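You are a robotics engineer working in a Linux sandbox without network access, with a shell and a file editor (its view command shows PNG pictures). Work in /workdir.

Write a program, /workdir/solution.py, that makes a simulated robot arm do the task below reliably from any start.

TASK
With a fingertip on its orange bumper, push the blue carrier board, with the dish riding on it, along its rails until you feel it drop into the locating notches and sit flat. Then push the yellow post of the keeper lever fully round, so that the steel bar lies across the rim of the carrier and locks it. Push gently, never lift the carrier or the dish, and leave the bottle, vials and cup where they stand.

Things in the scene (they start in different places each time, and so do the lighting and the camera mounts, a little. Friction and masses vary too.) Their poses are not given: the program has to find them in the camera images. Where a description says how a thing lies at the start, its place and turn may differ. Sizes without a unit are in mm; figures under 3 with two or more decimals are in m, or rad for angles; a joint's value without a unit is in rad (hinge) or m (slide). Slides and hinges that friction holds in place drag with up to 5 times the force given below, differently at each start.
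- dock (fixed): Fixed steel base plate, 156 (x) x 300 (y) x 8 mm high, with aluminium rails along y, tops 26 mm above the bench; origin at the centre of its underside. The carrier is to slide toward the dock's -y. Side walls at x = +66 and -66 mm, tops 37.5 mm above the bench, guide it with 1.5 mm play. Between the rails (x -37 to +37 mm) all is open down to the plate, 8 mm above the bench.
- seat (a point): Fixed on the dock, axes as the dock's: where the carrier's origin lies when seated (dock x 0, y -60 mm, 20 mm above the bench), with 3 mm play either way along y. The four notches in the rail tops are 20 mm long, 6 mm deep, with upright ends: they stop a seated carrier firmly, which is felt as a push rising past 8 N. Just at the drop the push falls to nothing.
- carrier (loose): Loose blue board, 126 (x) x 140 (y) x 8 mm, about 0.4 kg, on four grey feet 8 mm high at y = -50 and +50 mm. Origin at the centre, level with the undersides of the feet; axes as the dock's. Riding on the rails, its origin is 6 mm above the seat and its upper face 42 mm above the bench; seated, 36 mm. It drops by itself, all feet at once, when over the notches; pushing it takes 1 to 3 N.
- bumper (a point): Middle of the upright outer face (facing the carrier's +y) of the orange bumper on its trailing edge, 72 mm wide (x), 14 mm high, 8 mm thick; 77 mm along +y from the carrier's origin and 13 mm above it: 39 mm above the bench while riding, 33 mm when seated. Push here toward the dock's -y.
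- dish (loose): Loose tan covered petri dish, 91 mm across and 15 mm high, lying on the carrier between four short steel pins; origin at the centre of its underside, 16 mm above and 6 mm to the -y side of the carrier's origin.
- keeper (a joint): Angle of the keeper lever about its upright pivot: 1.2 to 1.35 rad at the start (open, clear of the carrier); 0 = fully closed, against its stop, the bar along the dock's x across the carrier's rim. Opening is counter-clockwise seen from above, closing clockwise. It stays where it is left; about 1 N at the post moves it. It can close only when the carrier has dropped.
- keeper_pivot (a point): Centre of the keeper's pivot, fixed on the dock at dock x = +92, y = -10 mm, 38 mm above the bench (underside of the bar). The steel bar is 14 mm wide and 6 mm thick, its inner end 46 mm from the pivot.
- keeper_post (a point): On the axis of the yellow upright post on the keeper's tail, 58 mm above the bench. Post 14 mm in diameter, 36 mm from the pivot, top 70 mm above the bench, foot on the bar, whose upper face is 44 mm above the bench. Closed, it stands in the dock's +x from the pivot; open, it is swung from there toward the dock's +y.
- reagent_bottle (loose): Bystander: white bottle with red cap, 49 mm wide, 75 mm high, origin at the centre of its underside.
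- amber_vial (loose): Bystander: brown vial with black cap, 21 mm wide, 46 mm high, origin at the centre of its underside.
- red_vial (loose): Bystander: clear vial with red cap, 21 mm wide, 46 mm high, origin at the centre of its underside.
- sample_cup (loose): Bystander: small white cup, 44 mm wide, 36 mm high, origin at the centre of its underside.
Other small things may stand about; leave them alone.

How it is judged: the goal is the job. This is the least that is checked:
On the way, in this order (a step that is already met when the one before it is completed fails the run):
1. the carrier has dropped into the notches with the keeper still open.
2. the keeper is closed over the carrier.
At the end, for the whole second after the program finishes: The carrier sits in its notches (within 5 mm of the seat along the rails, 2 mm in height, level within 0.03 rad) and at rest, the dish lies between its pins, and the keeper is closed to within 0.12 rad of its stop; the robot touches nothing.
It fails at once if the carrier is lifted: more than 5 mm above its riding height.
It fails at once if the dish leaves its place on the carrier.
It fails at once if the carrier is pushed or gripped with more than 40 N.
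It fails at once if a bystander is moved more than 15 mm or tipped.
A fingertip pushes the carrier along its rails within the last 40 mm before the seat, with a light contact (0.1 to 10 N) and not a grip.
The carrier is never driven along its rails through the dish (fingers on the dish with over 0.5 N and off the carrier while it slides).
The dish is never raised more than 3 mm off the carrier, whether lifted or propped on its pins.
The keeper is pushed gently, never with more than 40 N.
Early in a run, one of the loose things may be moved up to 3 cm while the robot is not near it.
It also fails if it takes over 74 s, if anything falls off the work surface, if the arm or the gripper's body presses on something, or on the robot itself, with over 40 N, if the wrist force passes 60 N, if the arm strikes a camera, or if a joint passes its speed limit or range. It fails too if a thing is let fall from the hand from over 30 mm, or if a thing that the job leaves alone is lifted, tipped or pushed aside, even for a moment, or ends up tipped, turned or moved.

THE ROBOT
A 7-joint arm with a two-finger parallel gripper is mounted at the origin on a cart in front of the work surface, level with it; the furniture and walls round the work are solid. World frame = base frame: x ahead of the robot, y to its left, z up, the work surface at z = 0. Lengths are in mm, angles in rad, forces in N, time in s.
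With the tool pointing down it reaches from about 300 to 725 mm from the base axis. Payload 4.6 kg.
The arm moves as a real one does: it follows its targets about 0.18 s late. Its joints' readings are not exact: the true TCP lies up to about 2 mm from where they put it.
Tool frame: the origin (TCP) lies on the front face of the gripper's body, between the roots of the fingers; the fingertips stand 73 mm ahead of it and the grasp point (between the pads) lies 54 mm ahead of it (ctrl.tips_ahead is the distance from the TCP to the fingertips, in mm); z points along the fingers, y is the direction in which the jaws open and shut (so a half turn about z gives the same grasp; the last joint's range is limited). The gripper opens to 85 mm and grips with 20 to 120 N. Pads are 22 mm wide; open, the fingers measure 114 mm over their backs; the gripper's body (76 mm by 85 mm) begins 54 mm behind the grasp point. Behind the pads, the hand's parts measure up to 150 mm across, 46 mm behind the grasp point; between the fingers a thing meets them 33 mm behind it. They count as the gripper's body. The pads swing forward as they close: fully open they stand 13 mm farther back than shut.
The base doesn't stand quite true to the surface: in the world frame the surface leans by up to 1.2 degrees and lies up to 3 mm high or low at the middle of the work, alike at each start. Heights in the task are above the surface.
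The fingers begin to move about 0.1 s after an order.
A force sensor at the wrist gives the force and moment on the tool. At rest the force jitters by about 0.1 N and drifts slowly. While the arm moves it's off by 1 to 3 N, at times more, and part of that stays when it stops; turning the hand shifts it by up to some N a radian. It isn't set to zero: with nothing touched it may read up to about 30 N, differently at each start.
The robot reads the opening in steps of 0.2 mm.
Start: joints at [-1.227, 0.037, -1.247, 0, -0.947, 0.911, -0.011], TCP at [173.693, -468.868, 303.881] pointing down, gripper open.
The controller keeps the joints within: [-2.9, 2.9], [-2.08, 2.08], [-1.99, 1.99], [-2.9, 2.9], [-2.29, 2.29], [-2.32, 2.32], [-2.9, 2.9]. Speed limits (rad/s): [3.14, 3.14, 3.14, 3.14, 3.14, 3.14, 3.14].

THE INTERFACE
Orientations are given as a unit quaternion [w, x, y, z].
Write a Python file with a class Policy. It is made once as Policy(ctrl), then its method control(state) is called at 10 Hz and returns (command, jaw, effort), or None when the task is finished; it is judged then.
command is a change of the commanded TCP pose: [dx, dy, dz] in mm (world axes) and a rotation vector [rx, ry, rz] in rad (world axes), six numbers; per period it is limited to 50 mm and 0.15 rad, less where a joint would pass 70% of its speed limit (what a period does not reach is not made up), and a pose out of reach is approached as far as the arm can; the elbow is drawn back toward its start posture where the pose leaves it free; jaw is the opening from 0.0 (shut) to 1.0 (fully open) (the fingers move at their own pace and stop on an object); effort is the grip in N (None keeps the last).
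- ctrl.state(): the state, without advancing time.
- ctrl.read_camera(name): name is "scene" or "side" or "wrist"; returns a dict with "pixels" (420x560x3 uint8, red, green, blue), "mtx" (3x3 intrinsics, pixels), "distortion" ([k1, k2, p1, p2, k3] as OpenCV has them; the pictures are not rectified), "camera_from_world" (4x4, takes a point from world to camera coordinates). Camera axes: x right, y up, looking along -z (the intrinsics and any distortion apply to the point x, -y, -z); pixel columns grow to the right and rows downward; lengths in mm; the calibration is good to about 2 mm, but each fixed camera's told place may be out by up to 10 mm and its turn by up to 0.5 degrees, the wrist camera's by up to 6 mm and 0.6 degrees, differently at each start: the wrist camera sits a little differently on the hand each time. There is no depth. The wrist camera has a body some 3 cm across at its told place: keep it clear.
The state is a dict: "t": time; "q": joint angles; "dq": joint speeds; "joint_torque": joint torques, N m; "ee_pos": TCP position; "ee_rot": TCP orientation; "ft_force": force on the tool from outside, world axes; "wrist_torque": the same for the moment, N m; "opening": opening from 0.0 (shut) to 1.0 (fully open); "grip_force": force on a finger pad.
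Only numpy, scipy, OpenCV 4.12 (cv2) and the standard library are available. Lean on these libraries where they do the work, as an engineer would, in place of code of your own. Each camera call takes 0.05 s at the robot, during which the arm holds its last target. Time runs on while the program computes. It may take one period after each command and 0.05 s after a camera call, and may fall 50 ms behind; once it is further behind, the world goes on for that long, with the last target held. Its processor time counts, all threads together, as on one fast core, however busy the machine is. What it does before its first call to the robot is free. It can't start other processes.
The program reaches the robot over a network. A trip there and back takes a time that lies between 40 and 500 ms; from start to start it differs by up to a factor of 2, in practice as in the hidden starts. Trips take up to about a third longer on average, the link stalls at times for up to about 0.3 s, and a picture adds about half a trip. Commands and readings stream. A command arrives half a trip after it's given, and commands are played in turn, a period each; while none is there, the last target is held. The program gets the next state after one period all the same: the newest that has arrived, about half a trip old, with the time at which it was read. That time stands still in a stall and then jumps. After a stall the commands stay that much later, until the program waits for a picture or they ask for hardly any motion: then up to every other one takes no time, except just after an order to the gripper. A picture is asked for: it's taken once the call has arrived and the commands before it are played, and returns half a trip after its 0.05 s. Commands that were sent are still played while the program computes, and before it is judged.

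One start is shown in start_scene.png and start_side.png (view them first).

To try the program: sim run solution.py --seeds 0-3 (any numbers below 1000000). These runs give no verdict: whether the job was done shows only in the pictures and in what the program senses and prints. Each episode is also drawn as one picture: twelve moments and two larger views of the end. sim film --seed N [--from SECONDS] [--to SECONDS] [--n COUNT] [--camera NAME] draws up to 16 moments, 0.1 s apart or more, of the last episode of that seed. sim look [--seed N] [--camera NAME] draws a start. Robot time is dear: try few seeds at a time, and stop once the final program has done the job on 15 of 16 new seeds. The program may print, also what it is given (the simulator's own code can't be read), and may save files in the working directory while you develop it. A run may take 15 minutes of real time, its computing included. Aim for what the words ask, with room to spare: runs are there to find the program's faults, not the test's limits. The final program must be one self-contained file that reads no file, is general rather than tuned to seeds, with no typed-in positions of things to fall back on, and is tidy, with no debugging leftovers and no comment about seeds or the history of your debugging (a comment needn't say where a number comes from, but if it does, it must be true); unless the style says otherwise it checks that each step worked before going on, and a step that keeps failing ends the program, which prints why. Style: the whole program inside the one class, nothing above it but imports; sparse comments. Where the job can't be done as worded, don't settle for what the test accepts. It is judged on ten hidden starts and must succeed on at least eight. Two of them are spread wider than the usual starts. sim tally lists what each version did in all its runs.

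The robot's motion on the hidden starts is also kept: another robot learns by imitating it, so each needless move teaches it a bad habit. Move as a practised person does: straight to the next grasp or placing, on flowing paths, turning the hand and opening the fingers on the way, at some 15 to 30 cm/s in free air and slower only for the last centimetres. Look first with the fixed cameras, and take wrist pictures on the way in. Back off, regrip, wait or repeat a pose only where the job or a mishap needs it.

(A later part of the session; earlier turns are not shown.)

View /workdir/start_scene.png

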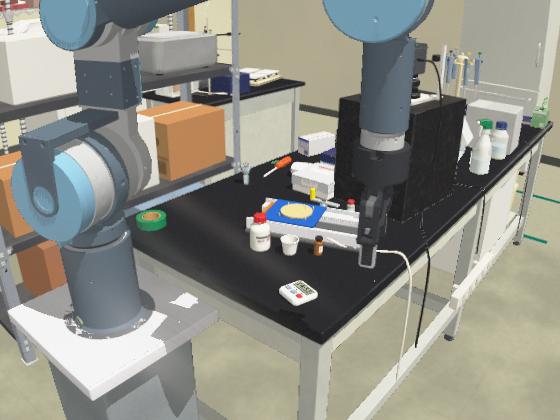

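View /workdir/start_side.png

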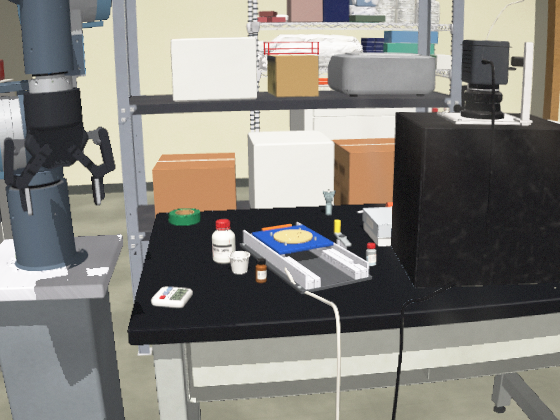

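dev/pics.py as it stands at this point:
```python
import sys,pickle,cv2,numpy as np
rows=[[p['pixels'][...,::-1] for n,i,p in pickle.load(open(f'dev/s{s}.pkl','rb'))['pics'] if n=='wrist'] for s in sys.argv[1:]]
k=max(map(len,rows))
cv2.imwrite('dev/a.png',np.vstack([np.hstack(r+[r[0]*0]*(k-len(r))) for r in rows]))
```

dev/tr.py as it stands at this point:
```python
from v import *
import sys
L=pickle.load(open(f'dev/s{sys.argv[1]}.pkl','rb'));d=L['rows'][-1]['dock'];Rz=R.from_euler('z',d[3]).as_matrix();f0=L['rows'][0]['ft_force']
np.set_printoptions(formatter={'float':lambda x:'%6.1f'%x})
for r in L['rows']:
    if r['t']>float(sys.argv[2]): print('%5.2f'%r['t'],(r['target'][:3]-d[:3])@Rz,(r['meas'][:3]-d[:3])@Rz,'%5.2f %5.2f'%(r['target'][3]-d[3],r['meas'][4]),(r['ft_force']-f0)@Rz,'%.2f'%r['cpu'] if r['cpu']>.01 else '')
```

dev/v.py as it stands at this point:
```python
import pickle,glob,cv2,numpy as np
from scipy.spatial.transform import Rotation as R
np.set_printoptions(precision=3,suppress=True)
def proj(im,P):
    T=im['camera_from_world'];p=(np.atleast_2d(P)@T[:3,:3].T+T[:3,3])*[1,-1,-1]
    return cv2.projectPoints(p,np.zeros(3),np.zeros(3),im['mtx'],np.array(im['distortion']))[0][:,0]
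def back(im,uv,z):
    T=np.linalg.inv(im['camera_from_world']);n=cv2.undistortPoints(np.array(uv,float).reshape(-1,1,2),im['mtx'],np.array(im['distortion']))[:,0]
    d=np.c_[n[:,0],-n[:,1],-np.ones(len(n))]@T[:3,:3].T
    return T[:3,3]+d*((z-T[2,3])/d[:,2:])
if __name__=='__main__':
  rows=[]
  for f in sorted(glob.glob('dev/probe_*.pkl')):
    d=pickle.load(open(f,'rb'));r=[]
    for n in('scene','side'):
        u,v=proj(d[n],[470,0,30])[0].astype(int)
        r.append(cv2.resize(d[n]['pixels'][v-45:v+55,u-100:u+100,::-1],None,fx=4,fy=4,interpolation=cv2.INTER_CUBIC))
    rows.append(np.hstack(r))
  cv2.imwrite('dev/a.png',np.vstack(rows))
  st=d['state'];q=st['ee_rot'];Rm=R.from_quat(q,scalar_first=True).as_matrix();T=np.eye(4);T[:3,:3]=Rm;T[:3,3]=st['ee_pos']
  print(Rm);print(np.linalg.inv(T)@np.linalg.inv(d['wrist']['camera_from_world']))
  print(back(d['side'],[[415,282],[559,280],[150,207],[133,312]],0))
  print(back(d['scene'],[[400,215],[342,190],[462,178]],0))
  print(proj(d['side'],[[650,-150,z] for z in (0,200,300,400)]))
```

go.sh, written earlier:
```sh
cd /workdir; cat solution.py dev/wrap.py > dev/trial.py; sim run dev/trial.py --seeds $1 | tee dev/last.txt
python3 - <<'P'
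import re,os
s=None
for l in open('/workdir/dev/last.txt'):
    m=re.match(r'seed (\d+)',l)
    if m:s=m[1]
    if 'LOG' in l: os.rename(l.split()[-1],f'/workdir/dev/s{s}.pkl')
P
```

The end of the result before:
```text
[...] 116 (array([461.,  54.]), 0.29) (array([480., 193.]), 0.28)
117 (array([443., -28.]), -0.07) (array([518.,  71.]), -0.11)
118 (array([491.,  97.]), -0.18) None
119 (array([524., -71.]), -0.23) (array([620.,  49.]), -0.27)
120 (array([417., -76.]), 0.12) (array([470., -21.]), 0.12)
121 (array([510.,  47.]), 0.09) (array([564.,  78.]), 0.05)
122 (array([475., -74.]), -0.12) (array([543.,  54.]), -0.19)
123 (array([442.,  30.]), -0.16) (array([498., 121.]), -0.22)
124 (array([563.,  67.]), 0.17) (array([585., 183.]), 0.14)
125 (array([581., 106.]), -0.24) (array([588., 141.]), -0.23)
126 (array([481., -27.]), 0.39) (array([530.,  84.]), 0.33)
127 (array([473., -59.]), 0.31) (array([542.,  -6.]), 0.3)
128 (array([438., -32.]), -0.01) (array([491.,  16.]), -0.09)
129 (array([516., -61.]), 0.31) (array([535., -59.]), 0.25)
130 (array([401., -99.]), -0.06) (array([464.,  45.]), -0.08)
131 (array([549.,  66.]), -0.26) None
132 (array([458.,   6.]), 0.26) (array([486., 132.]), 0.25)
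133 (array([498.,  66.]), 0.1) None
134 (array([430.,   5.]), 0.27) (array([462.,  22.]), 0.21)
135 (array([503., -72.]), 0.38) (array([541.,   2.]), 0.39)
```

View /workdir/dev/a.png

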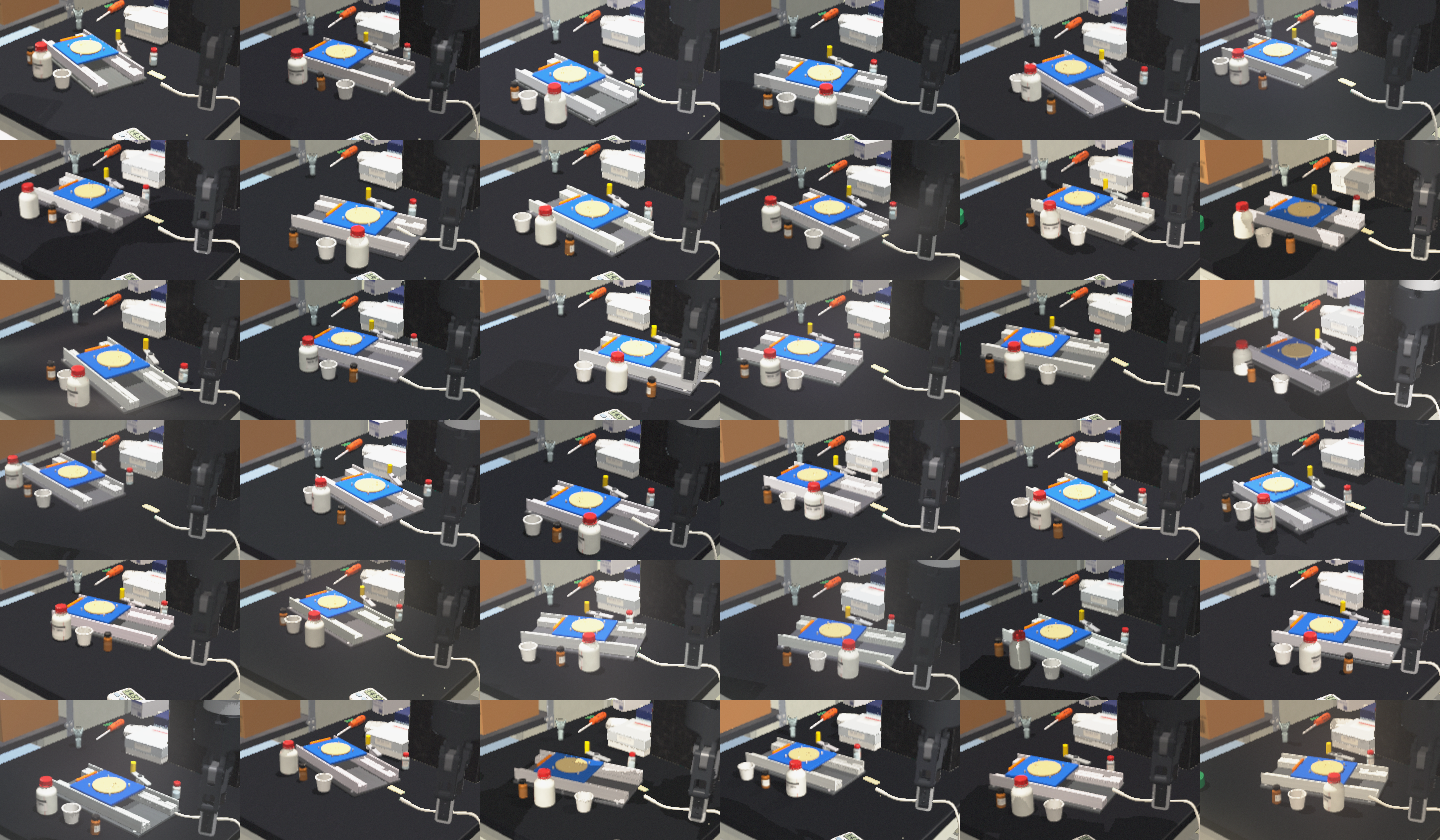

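```bash
cd /workdir; bash dev/go.sh 111,114,117,132; python3 dev/pics.py 111 114 117 132; python3 dev/tr.py 114 2.5
```

View /workdir/dev/a.png

```text
seed 111: ran (14.63 s)
  peaks (forces smoothed over 0.04 s; joint_speed as a share of its limit): {'wrist_N': 15.75, 'joint_speed': 0.4}
  printed:
    fit [494.33, 32.766, -0.779, 0.129, -5.2, -0.153, 1.248, -0.0, 0.001, 0.571, -1.912, 0.001, -0.0, -0.0]
    fit [499.2, 31.025, -0.248, 0.13, -4.676, -0.098, 1.258, 0.0, -1.296, -4.292, -1.944, 0.001, 0.001, 0.001]
    The carrier stopped 1.7 mm from the seen end of the notches.
    The keeper was pushed to 0.004 rad.
    fit [498.298, 31.313, 0.22, 0.131, -4.328, -0.083, 1.263, -0.078, -0.545, -4.114, -0.679, 0.002, 0.001, 0.001]
    The carrier is seated and the keeper is shut.
    LOG /workdir/dev/log_219853603.pkl
seed 114: ran (14.17 s)
  peaks (forces smoothed over 0.04 s; joint_speed as a share of its limit): {'wrist_N': 15.45, 'joint_speed': 0.38}
  printed:
    fit [540.593, -153.954, -1.073, 0.158, 28.239, 0.091, 1.291, 0.0, 0.0, 0.787, -2.632, 0.001, 0.0, 0.0]
    fit [544.582, -156.694, -0.783, 0.159, 28.31, 0.124, 1.297, -0.0, -2.659, -3.023, -2.99, 0.001, 0.002, 0.001]
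    The carrier stopped 3.0 mm from the seen end of the notches.
    The keeper was pushed to 0.043 rad.
    fit [543.45, -155.859, -0.554, 0.156, 27.93, 0.465, 1.288, -0.055, -2.104, -3.548, -1.889, 0.003, 0.002, 0.002]
    The carrier is seated and the keeper is shut.
    LOG /workdir/dev/log_219854013.pkl
seed 117: ran (14.49 s)
  peaks (forces smoothed over 0.04 s; joint_speed as a share of its limit): {'wrist_N': 14.56, 'joint_speed': 0.4}
  printed:
    fit [510.632, 20.732, -1.83, -0.084, 6.812, 0.119, 1.296, -0.0, 0.003, 1.34, -4.489, 0.001, -0.0, -0.0]
    fit [510.563, 18.888, -1.506, -0.084, 6.93, 0.158, 1.303, 0.0, -1.454, 0.647, -3.828, 0.002, 0.0, 0.0]
    The carrier stopped 1.5 mm from the seen end of the notches.
    The keeper was pushed to 0.013 rad.
    fit [510.155, 19.248, -1.254, -0.084, 6.996, 0.193, 1.307, -0.06, -1.0, 0.575, -3.161, 0.003, 0.001, 0.0]
    The carrier is seated and the keeper is shut.
    LOG /workdir/dev/log_219853362.pkl
seed 132: ran (14.13 s)
  peaks (forces smoothed over 0.04 s; joint_speed as a share of its limit): {'wrist_N': 14.95, 'joint_speed': 0.39}
  printed:
    fit [486.94, 16.853, -0.313, 0.285, 25.579, -0.353, 1.214, 0.0, 0.0, 0.229, -0.767, 0.0, 0.0, 0.0]
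    fit [489.973, 17.245, 0.085, 0.283, 25.588, -0.292, 1.225, 0.0, -0.111, -2.981, -0.663, 0.0, 0.001, 0.001]
    The carrier stopped 0.6 mm from the seen end of the notches.
    The keeper was pushed to -0.004 rad.
    fit [488.111, 18.343, 0.332, 0.276, 24.804, 0.175, 1.213, -0.097, 0.508, -3.3, 0.804, 0.002, 0.001, 0.001]
    The carrier is seated and the keeper is shut.
    LOG /workdir/dev/log_219859015.pkl
seed 111 drawn, picture: /workdir/pics/film_12_111.png
seed 114 drawn, picture: /workdir/pics/film_12_114.png
seed 117 drawn, picture: /workdir/pics/film_12_117.png
seed 132 drawn, picture: /workdir/pics/film_12_132.png
4 run
 2.57 [  -3.8   72.8  162.0] [ -88.6    5.3  176.3] -0.03 -0.00 [  -1.7    0.1    1.3] 
 2.67 [   4.6   79.4  160.6] [ -64.9   24.1  172.4] -0.01 -0.00 [   0.1    1.0    0.5] 
 2.78 [   3.4   87.9  155.0] [ -42.7   41.7  168.6] -0.00 -0.00 [   1.6    2.4   -2.3] 0.05
 3.22 [   1.9   99.0  145.1] [   2.6   78.0  161.0] -0.00  0.00 [   0.1    0.4   -0.2] 
 3.32 [   0.3  110.5  130.0] [   3.8   78.7  160.9] -0.00  0.00 [   0.2   -0.3   -0.7] 
 3.41 [  -0.9  119.3  112.7] [   4.0   80.3  160.3]  0.00  0.00 [   0.1   -0.5    0.0] 
 3.51 [  -1.8  125.5   94.2] [   4.3   85.9  156.1]  0.00  0.00 [   0.3    0.3    1.7] 
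 3.62 [  -2.4  129.5   75.1] [   2.8   96.1  146.5]  0.00  0.00 [  -1.9    0.9    1.4] 
 3.71 [  -2.7  131.4   56.0] [   1.4  105.5  134.7]  0.00  0.00 [  -1.0    1.9   -0.7] 
 3.78 [  -2.8  131.6   40.6] [  -0.1  112.7  123.1]  0.00 -0.00 [  -1.3    0.3    0.4] 
 3.90 [  -2.9  130.4   30.1] [  -1.2  121.4  103.2]  0.00 -0.00 [  -1.9    2.4    1.4] 
 4.01 [  -2.9  127.6   25.5] [  -1.9  126.8   83.5]  0.00  0.00 [   1.3    0.3   -1.1] 
 4.12 [  -2.9  123.9   25.5] [  -2.4  129.8   63.7]  0.00  0.00 [   0.3    0.6   -0.9] 
 4.22 [  -2.8  120.2   25.5] [  -2.6  130.6   47.9]  0.00  0.00 [   1.2   -0.4   -0.9] 
 4.32 [  -2.8  116.6   25.5] [  -2.8  130.4   36.7]  0.00 -0.00 [  -0.8    1.0    0.5] 
 4.41 [  -2.8  110.6   25.5] [  -2.8  128.8   30.5]  0.00  0.00 [  -0.4    0.6   -0.5] 
 4.48 [  -2.8  102.6   25.5] [  -2.8  126.6   28.1]  0.00  0.00 [   0.2    0.3   -0.5] 
 4.62 [  -2.8   94.7   25.5] [  -3.2  122.0   26.0]  0.00 -0.00 [  -0.1   -0.2    0.4] 
 4.70 [  -2.8   86.7   25.5] [  -3.2  118.8   25.5]  0.00  0.00 [  -0.5    1.1    0.8] 
 4.80 [  -2.7   78.7   25.5] [  -2.7  113.7   25.5]  0.00  0.00 [   0.4    2.2    0.9] 
 4.91 [  -2.7   70.7   25.5] [  -2.7  106.4   25.6]  0.00  0.00 [   0.8    1.1    0.4] 
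 5.02 [  -2.7   62.8   25.5] [  -2.6   98.2   25.7]  0.00  0.00 [   0.8    1.6    0.5] 
 5.11 [  -2.7   54.8   25.5] [  -2.6   91.0   25.7]  0.00  0.00 [  -0.9    0.6    2.0] 
 5.20 [  -2.6   46.8   25.5] [  -2.6   83.7   25.7]  0.00  0.00 [   0.4    2.1    0.7] 
 5.32 [  -2.6   39.4   25.5] [  -2.6   74.5   25.7]  0.00  0.00 [  -0.1    1.7    1.3] 
 5.41 [  -2.6   36.3   25.5] [  -2.6   67.2   25.7]  0.00  0.00 [   0.5    1.6    0.6] 
 5.51 [  -2.6   35.7   25.5] [  -2.6   59.2   25.7]  0.00  0.00 [  -1.1    2.3    1.4] 
 5.62 [  -2.6   35.1   25.5] [  -2.5   50.7   25.7]  0.00  0.00 [  -1.2    2.1    2.5] 
 5.68 [  -2.6   34.5   25.5] [  -2.5   45.8   25.7]  0.00  0.00 [  -0.9    1.1    1.6] 
 5.81 [  -2.6   33.9   25.5] [  -2.6   39.3   25.7]  0.00  0.00 [  -0.3    0.6    1.7] 
 5.92 [  -2.6   33.8   25.5] [  -2.6   36.8   25.7]  0.00  0.00 [  -0.1    0.7    1.0] 
 6.00 [  -2.6   33.3   25.5] [  -2.6   35.8   25.7]  0.00  0.00 [  -0.1    1.4    0.9] 
 6.11 [  -2.6   32.7   25.5] [  -2.6   35.0   25.7]  0.00  0.00 [  -0.3    1.6    0.5] 
 6.20 [  -2.6   32.1   25.5] [  -2.6   34.3   25.7]  0.00  0.00 [  -0.3    0.5   -0.2] 
 6.32 [  -2.6   31.5   25.5] [  -2.5   33.8   25.7]  0.00  0.00 [  -0.0    0.4   -0.2] 
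 6.42 [  -2.6   30.9   25.5] [  -2.6   33.4   25.7]  0.00  0.00 [  -0.3    0.3   -0.3] 
 6.52 [  -2.6   30.3   25.5] [  -2.6   32.8   25.7]  0.00  0.00 [  -0.2    0.2   -0.1] 
 6.62 [  -2.6   29.7   25.5] [  -2.6   32.2   25.7]  0.00  0.00 [  -0.3    0.2   -0.4] 
 6.69 [  -2.6   29.3   25.5] [  -2.6   31.8   25.7]  0.00  0.00 [  -0.7    0.3   -0.2] 
 6.83 [  -2.6   28.7   25.5] [  -2.6   31.1   25.7]  0.00  0.00 [  -0.4    0.9   -0.1] 
 6.91 [  -2.6   28.1   25.5] [  -2.6   30.6   25.7]  0.00  0.00 [  -0.4    1.2    0.4] 
 6.98 [  -2.6   27.6   25.5] [  -2.6   30.1   25.7]  0.00  0.00 [  -0.6    1.2    0.4] 
 7.10 [  -2.6   27.0   25.5] [  -2.6   29.5   25.7]  0.00  0.00 [  -0.5    1.3    0.4] 
 7.22 [  -2.6   26.4   25.5] [  -2.6   28.8   25.7]  0.00  0.00 [  -0.3    1.3    0.6] 
 7.31 [  -2.6   25.8   25.5] [  -2.6   28.3   25.7]  0.00  0.00 [  -0.2    1.8    0.5] 
 7.42 [  -2.6   25.6   25.5] [  -2.6   28.1   25.7]  0.00  0.00 [   0.0    5.5    1.6] 
 7.50 [  -2.6   28.5   26.6] [  -2.6   28.0   25.7]  0.01  0.00 [  -0.1    8.4    2.8] 
 7.62 [  -2.1   32.8   33.9] [  -2.6   27.9   25.7]  0.04  0.00 [   0.1   12.3    4.2] 
 7.70 [   0.1   35.8   47.2] [  -2.6   27.9   25.7]  0.13 -0.00 [  -0.2   14.4    5.3] 
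 7.82 [   4.5   37.2   62.2] [  -2.6   27.9   25.7]  0.25 -0.00 [  -0.5   14.2    4.9] 
 7.90 [  10.1   37.4   73.7] [  -2.3   28.2   26.5]  0.37  0.00 [  -0.6    0.9   -1.6] 
 8.01 [  16.4   37.1   82.5] [  -1.8   30.2   31.6]  0.50  0.00 [  -1.2   -0.4   -2.0] 
 8.07 [  23.4   36.4   89.2] [  -1.2   32.2   37.6]  0.62  0.00 [  -1.2   -1.7   -1.1] 
 8.21 [  30.9   35.6   94.0] [   3.1   35.1   53.9]  0.74  0.00 [  -0.6    0.1    0.9] 
 8.32 [  38.9   34.6   97.2] [   8.6   35.9   67.5]  0.87  0.00 [  -0.1   -0.4   -0.8] 
 8.41 [  47.3   33.5   99.0] [  13.5   36.1   76.8]  0.99  0.00 [   0.3    3.1   -0.5] 
 8.51 [  55.4   32.5   99.5] [  19.5   35.9   84.7]  1.10  0.00 [  -0.1   -0.8   -0.7] 
 8.61 [  62.4   32.1   94.8] [  26.7   35.2   90.8]  1.17  0.00 [   0.2   -0.7   -0.5] 0.05
 9.02 [  70.2   31.5   83.9] [  53.3   32.0   99.6]  1.24  0.00 [   0.2    0.6    0.1] 
 9.10 [  75.7   31.1   69.3] [  54.3   32.0   99.8]  1.28  0.00 [  -0.2    0.0    0.1] 
 9.22 [  78.6   30.6   58.7] [  57.1   32.0   98.6]  1.30  0.00 [  -0.7    0.2   -0.4] 
 9.31 [  81.5   29.9   53.8] [  61.5   31.7   95.1]  1.30  0.00 [  -2.1    0.7    0.6] 
 9.42 [  85.4   29.3   53.8] [  67.5   31.4   85.9]  1.27  0.00 [   0.2    0.8    0.7] 
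 9.52 [  89.7   29.8   53.8] [  72.5   31.1   74.7]  1.17  0.00 [  -1.4   -0.6    0.7] 
 9.61 [  94.1   30.0   53.8] [  76.0   30.7   65.3]  1.06  0.00 [  -0.9    0.7   -1.2] 
 9.72 [  98.5   29.6   53.8] [  79.7   29.9   58.2]  0.95  0.00 [  -0.1    0.2   -0.3] 
 9.80 [ 102.8   28.8   53.8] [  83.1   29.2   55.9]  0.84  0.00 [  -1.9    1.8    0.6] 
 9.91 [ 107.0   27.5   53.8] [  87.7   29.5   54.8]  0.73  0.02 [  -3.7    0.6    2.1] 
10.01 [ 111.1   25.8   53.8] [  92.0   29.9   54.3]  0.63  0.03 [  -1.1    2.8    2.0] 
10.12 [ 114.9   23.6   53.8] [  96.4   30.1   54.2]  0.52  0.06 [  -2.0    1.9    2.3] 
10.21 [ 118.5   21.0   53.8] [ 100.8   29.4   54.3]  0.41  0.08 [  -1.9    3.1    2.5] 
10.31 [ 121.8   18.1   53.8] [ 105.2   28.4   54.3]  0.30  0.10 [  -0.4    3.4    1.8] 
10.42 [ 124.7   14.8   53.8] [ 109.8   26.8   54.3]  0.19  0.12 [  -0.1    3.0    0.9] 
10.52 [ 126.4   12.6   53.8] [ 113.9   24.9   54.3]  0.12  0.15 [  -2.3    3.8    0.8] 
10.60 [ 126.5   12.0   53.8] [ 117.1   23.0   54.4]  0.12  0.16 [  -1.4    2.8    1.5] 
10.72 [ 126.7   11.4   53.8] [ 121.2   19.8   54.4]  0.11  0.19 [   0.1    4.3    1.6] 
10.82 [ 126.8   10.8   53.8] [ 124.3   17.1   54.5]  0.10  0.21 [   0.5    3.8    1.3] 
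10.92 [ 127.0   10.2   53.8] [ 126.3   15.0   54.7]  0.10  0.23 [   2.0    3.9    1.2] 
11.00 [ 127.0   10.1   53.8] [ 127.1   13.7   54.7]  0.10  0.23 [   1.8    3.6    0.9] 
11.11 [ 127.0   10.0   53.8] [ 127.4   12.7   54.5]  0.10  0.24 [   1.4    3.4    1.0] 
11.22 [ 127.1    9.4   53.8] [ 127.3   11.6   54.3]  0.09  0.24 [   1.1    3.5    0.2] 
11.29 [ 127.3    8.8   53.8] [ 127.2   10.9   54.2]  0.08  0.24 [   1.6    3.5    1.1] 
11.41 [ 127.4    8.3   53.8] [ 127.2   10.3   54.1]  0.08  0.24 [   1.6    3.0    0.4] 
11.51 [ 127.5    7.7   53.8] [ 127.3    9.9   54.1]  0.07  0.24 [   1.6    4.0    0.7] 
11.60 [ 127.6    7.3   53.8] [ 127.4    9.8   54.1]  0.07  0.24 [   1.7    6.2    1.0] 
11.72 [ 127.6   10.1   54.5] [ 127.6    9.6   54.1]  0.06  0.24 [   1.2    9.0    1.8] 
11.82 [ 127.0   14.8   60.3] [ 127.7    9.5   54.1]  0.05  0.25 [   0.8   11.7    2.6] 
11.92 [ 124.1   17.8   71.9] [ 127.8    9.3   54.0]  0.05  0.25 [   0.9   14.4    4.0] 
12.01 [ 117.0   19.2   87.4] [ 127.9    9.3   54.1]  0.03  0.25 [   1.5   14.4    2.6] 
12.12 [ 107.2   19.5  100.7] [ 127.5   10.0   55.1]  0.02  0.25 [   0.6    1.8   -1.9] 
12.22 [  98.6   19.4  109.0] [ 126.5   11.9   59.4]  0.01  0.24 [   0.0    1.1   -0.7] 
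12.31 [  93.0   19.3  113.3] [ 123.9   15.4   67.9]  0.01  0.23 [  -0.0    0.3    0.2] 
12.42 [  90.9   19.3  114.8] [ 118.8   17.5   82.2]  0.00  0.19 [  -0.7    0.3    0.7] 
12.50 [  90.9   19.3  114.8] [ 112.5   18.0   92.8]  0.00  0.15 [   0.7    0.8    0.1] 0.07
```

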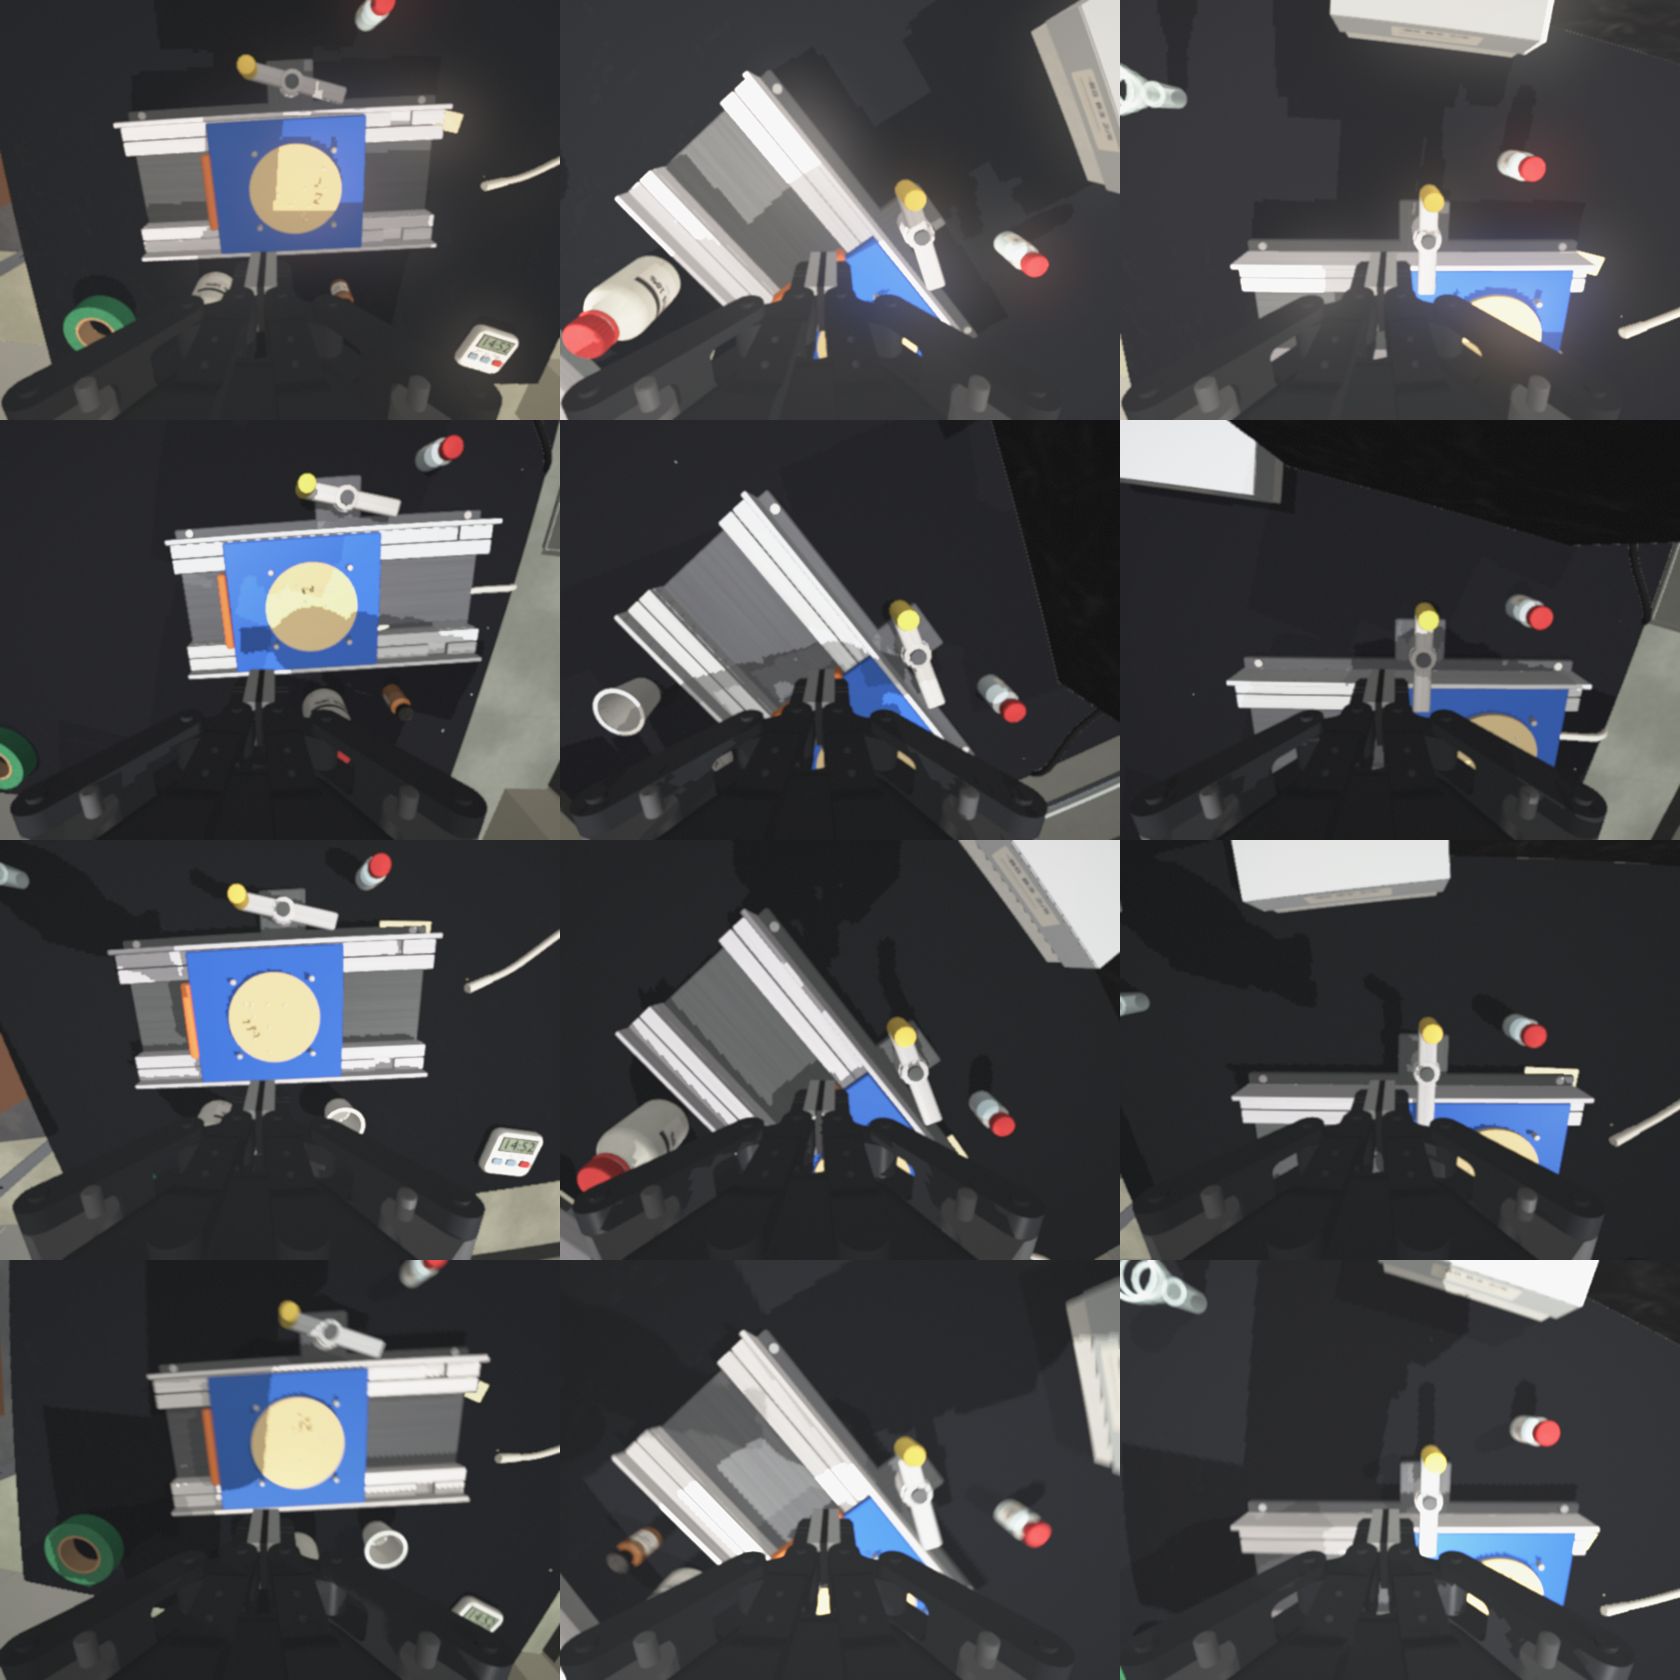

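```bash
cd /workdir; sim film --seed 132 --from 4.6 --to 11.6 --n 6 --camera wrist; python3 - <<'E'
import cv2,numpy as np,pickle
a=cv2.imread('start_side.png')[120:220,0:130]
L=pickle.load(open('dev/s132.pkl','rb'));b=L['pics'][-1][2]['pixels'][230:330,200:330,::-1]
g=lambda x:cv2.resize((255*(x/255)**.55).astype('u1'),None,fx=7,fy=7,interpolation=cv2.INTER_CUBIC)
cv2.imwrite('dev/a.png',np.hstack([g(a),g(b)]))
E
```

View /workdir/dev/a.png

```text
picture: /workdir/pics/part_0_132.png
```

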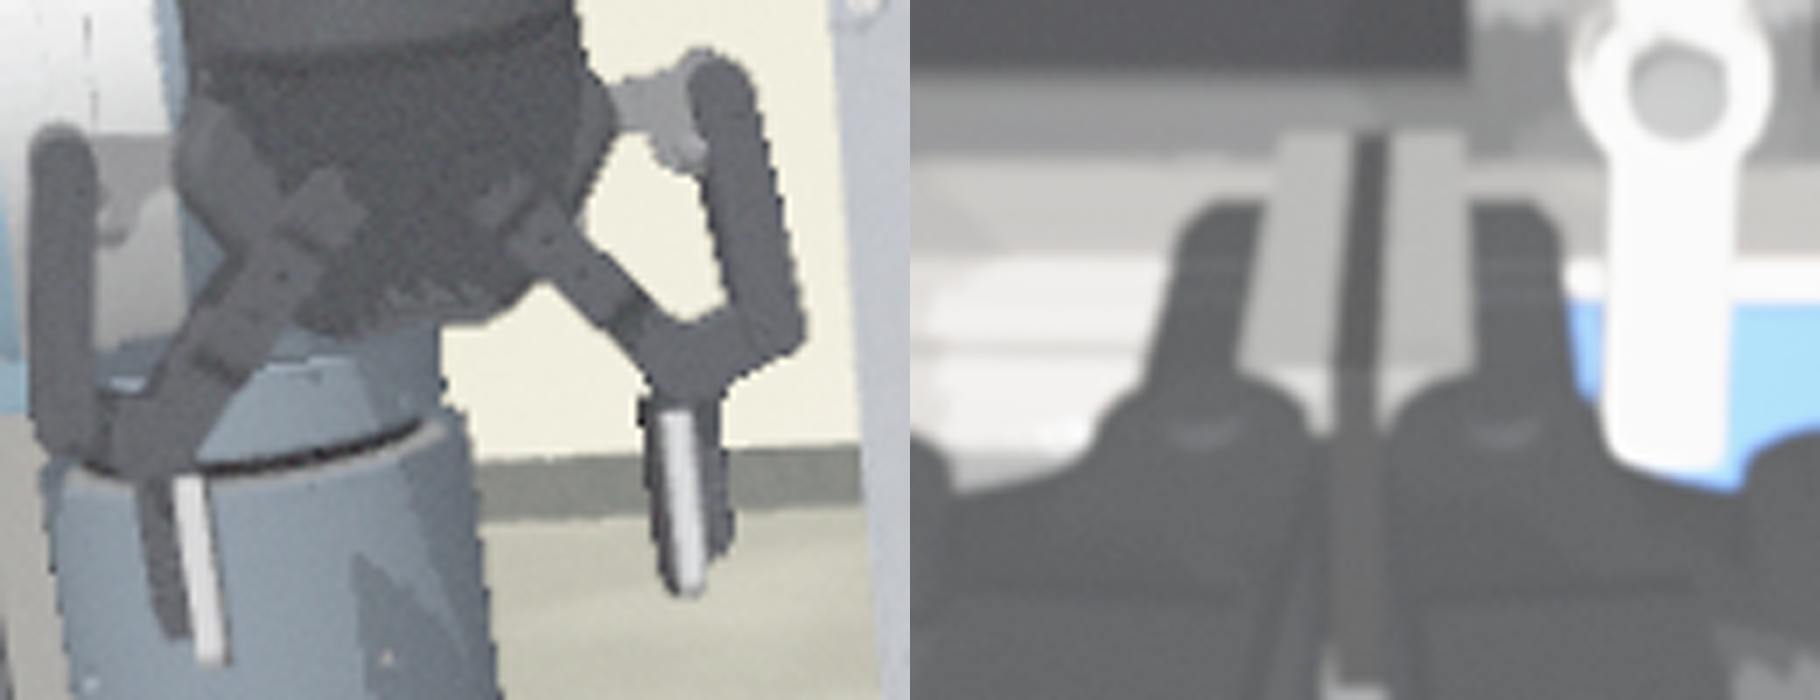

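```bash
cd /workdir; cat > dev/v5.py <<'E'
from v import *
o=[]
for s in (111,114,117,132):
    L=pickle.load(open(f'dev/s{s}.pkl','rb'));d=L['rows'][-3]['dock'];Rz=R.from_euler('z',d[3]).as_matrix()
    xs,ys=np.meshgrid(np.arange(30,150,.25),np.arange(60,-60,-.25));r=[]
    for n,i,p in L['pics'][2:]:
        uv=proj(p,np.c_[xs.ravel(),ys.ravel(),np.full(xs.size,44)]@Rz.T+d[:3]).reshape(*xs.shape,2).astype('f')
        im=cv2.remap(p['pixels'],uv[...,0],uv[...,1],cv2.INTER_CUBIC)[...,::-1].copy()
        im[280,:]=(0,255,0);im[:,248]=(0,255,0);r.append(im)
    o.append(np.hstack(r))
cv2.imwrite('dev/a.png',np.vstack(o))
d=pickle.load(open(sorted(glob.glob('dev/probe_*.pkl'))[2],'rb'))
def ray(im,uv):
    e=np.linalg.inv(im['camera_from_world'])[:2,3];return e,back(im,[uv],-1000)[0,:2]-e
a,u=ray(d['scene'],(238,150));b,v=ray(d['side'],(457,150));t=np.linalg.solve(np.c_[u,-v],b-a);print('shelf post',a+t[0]*u)
E
python3 dev/v5.py
```

View /workdir/dev/a.png

```text
shelf post [1314.148  898.296]
```

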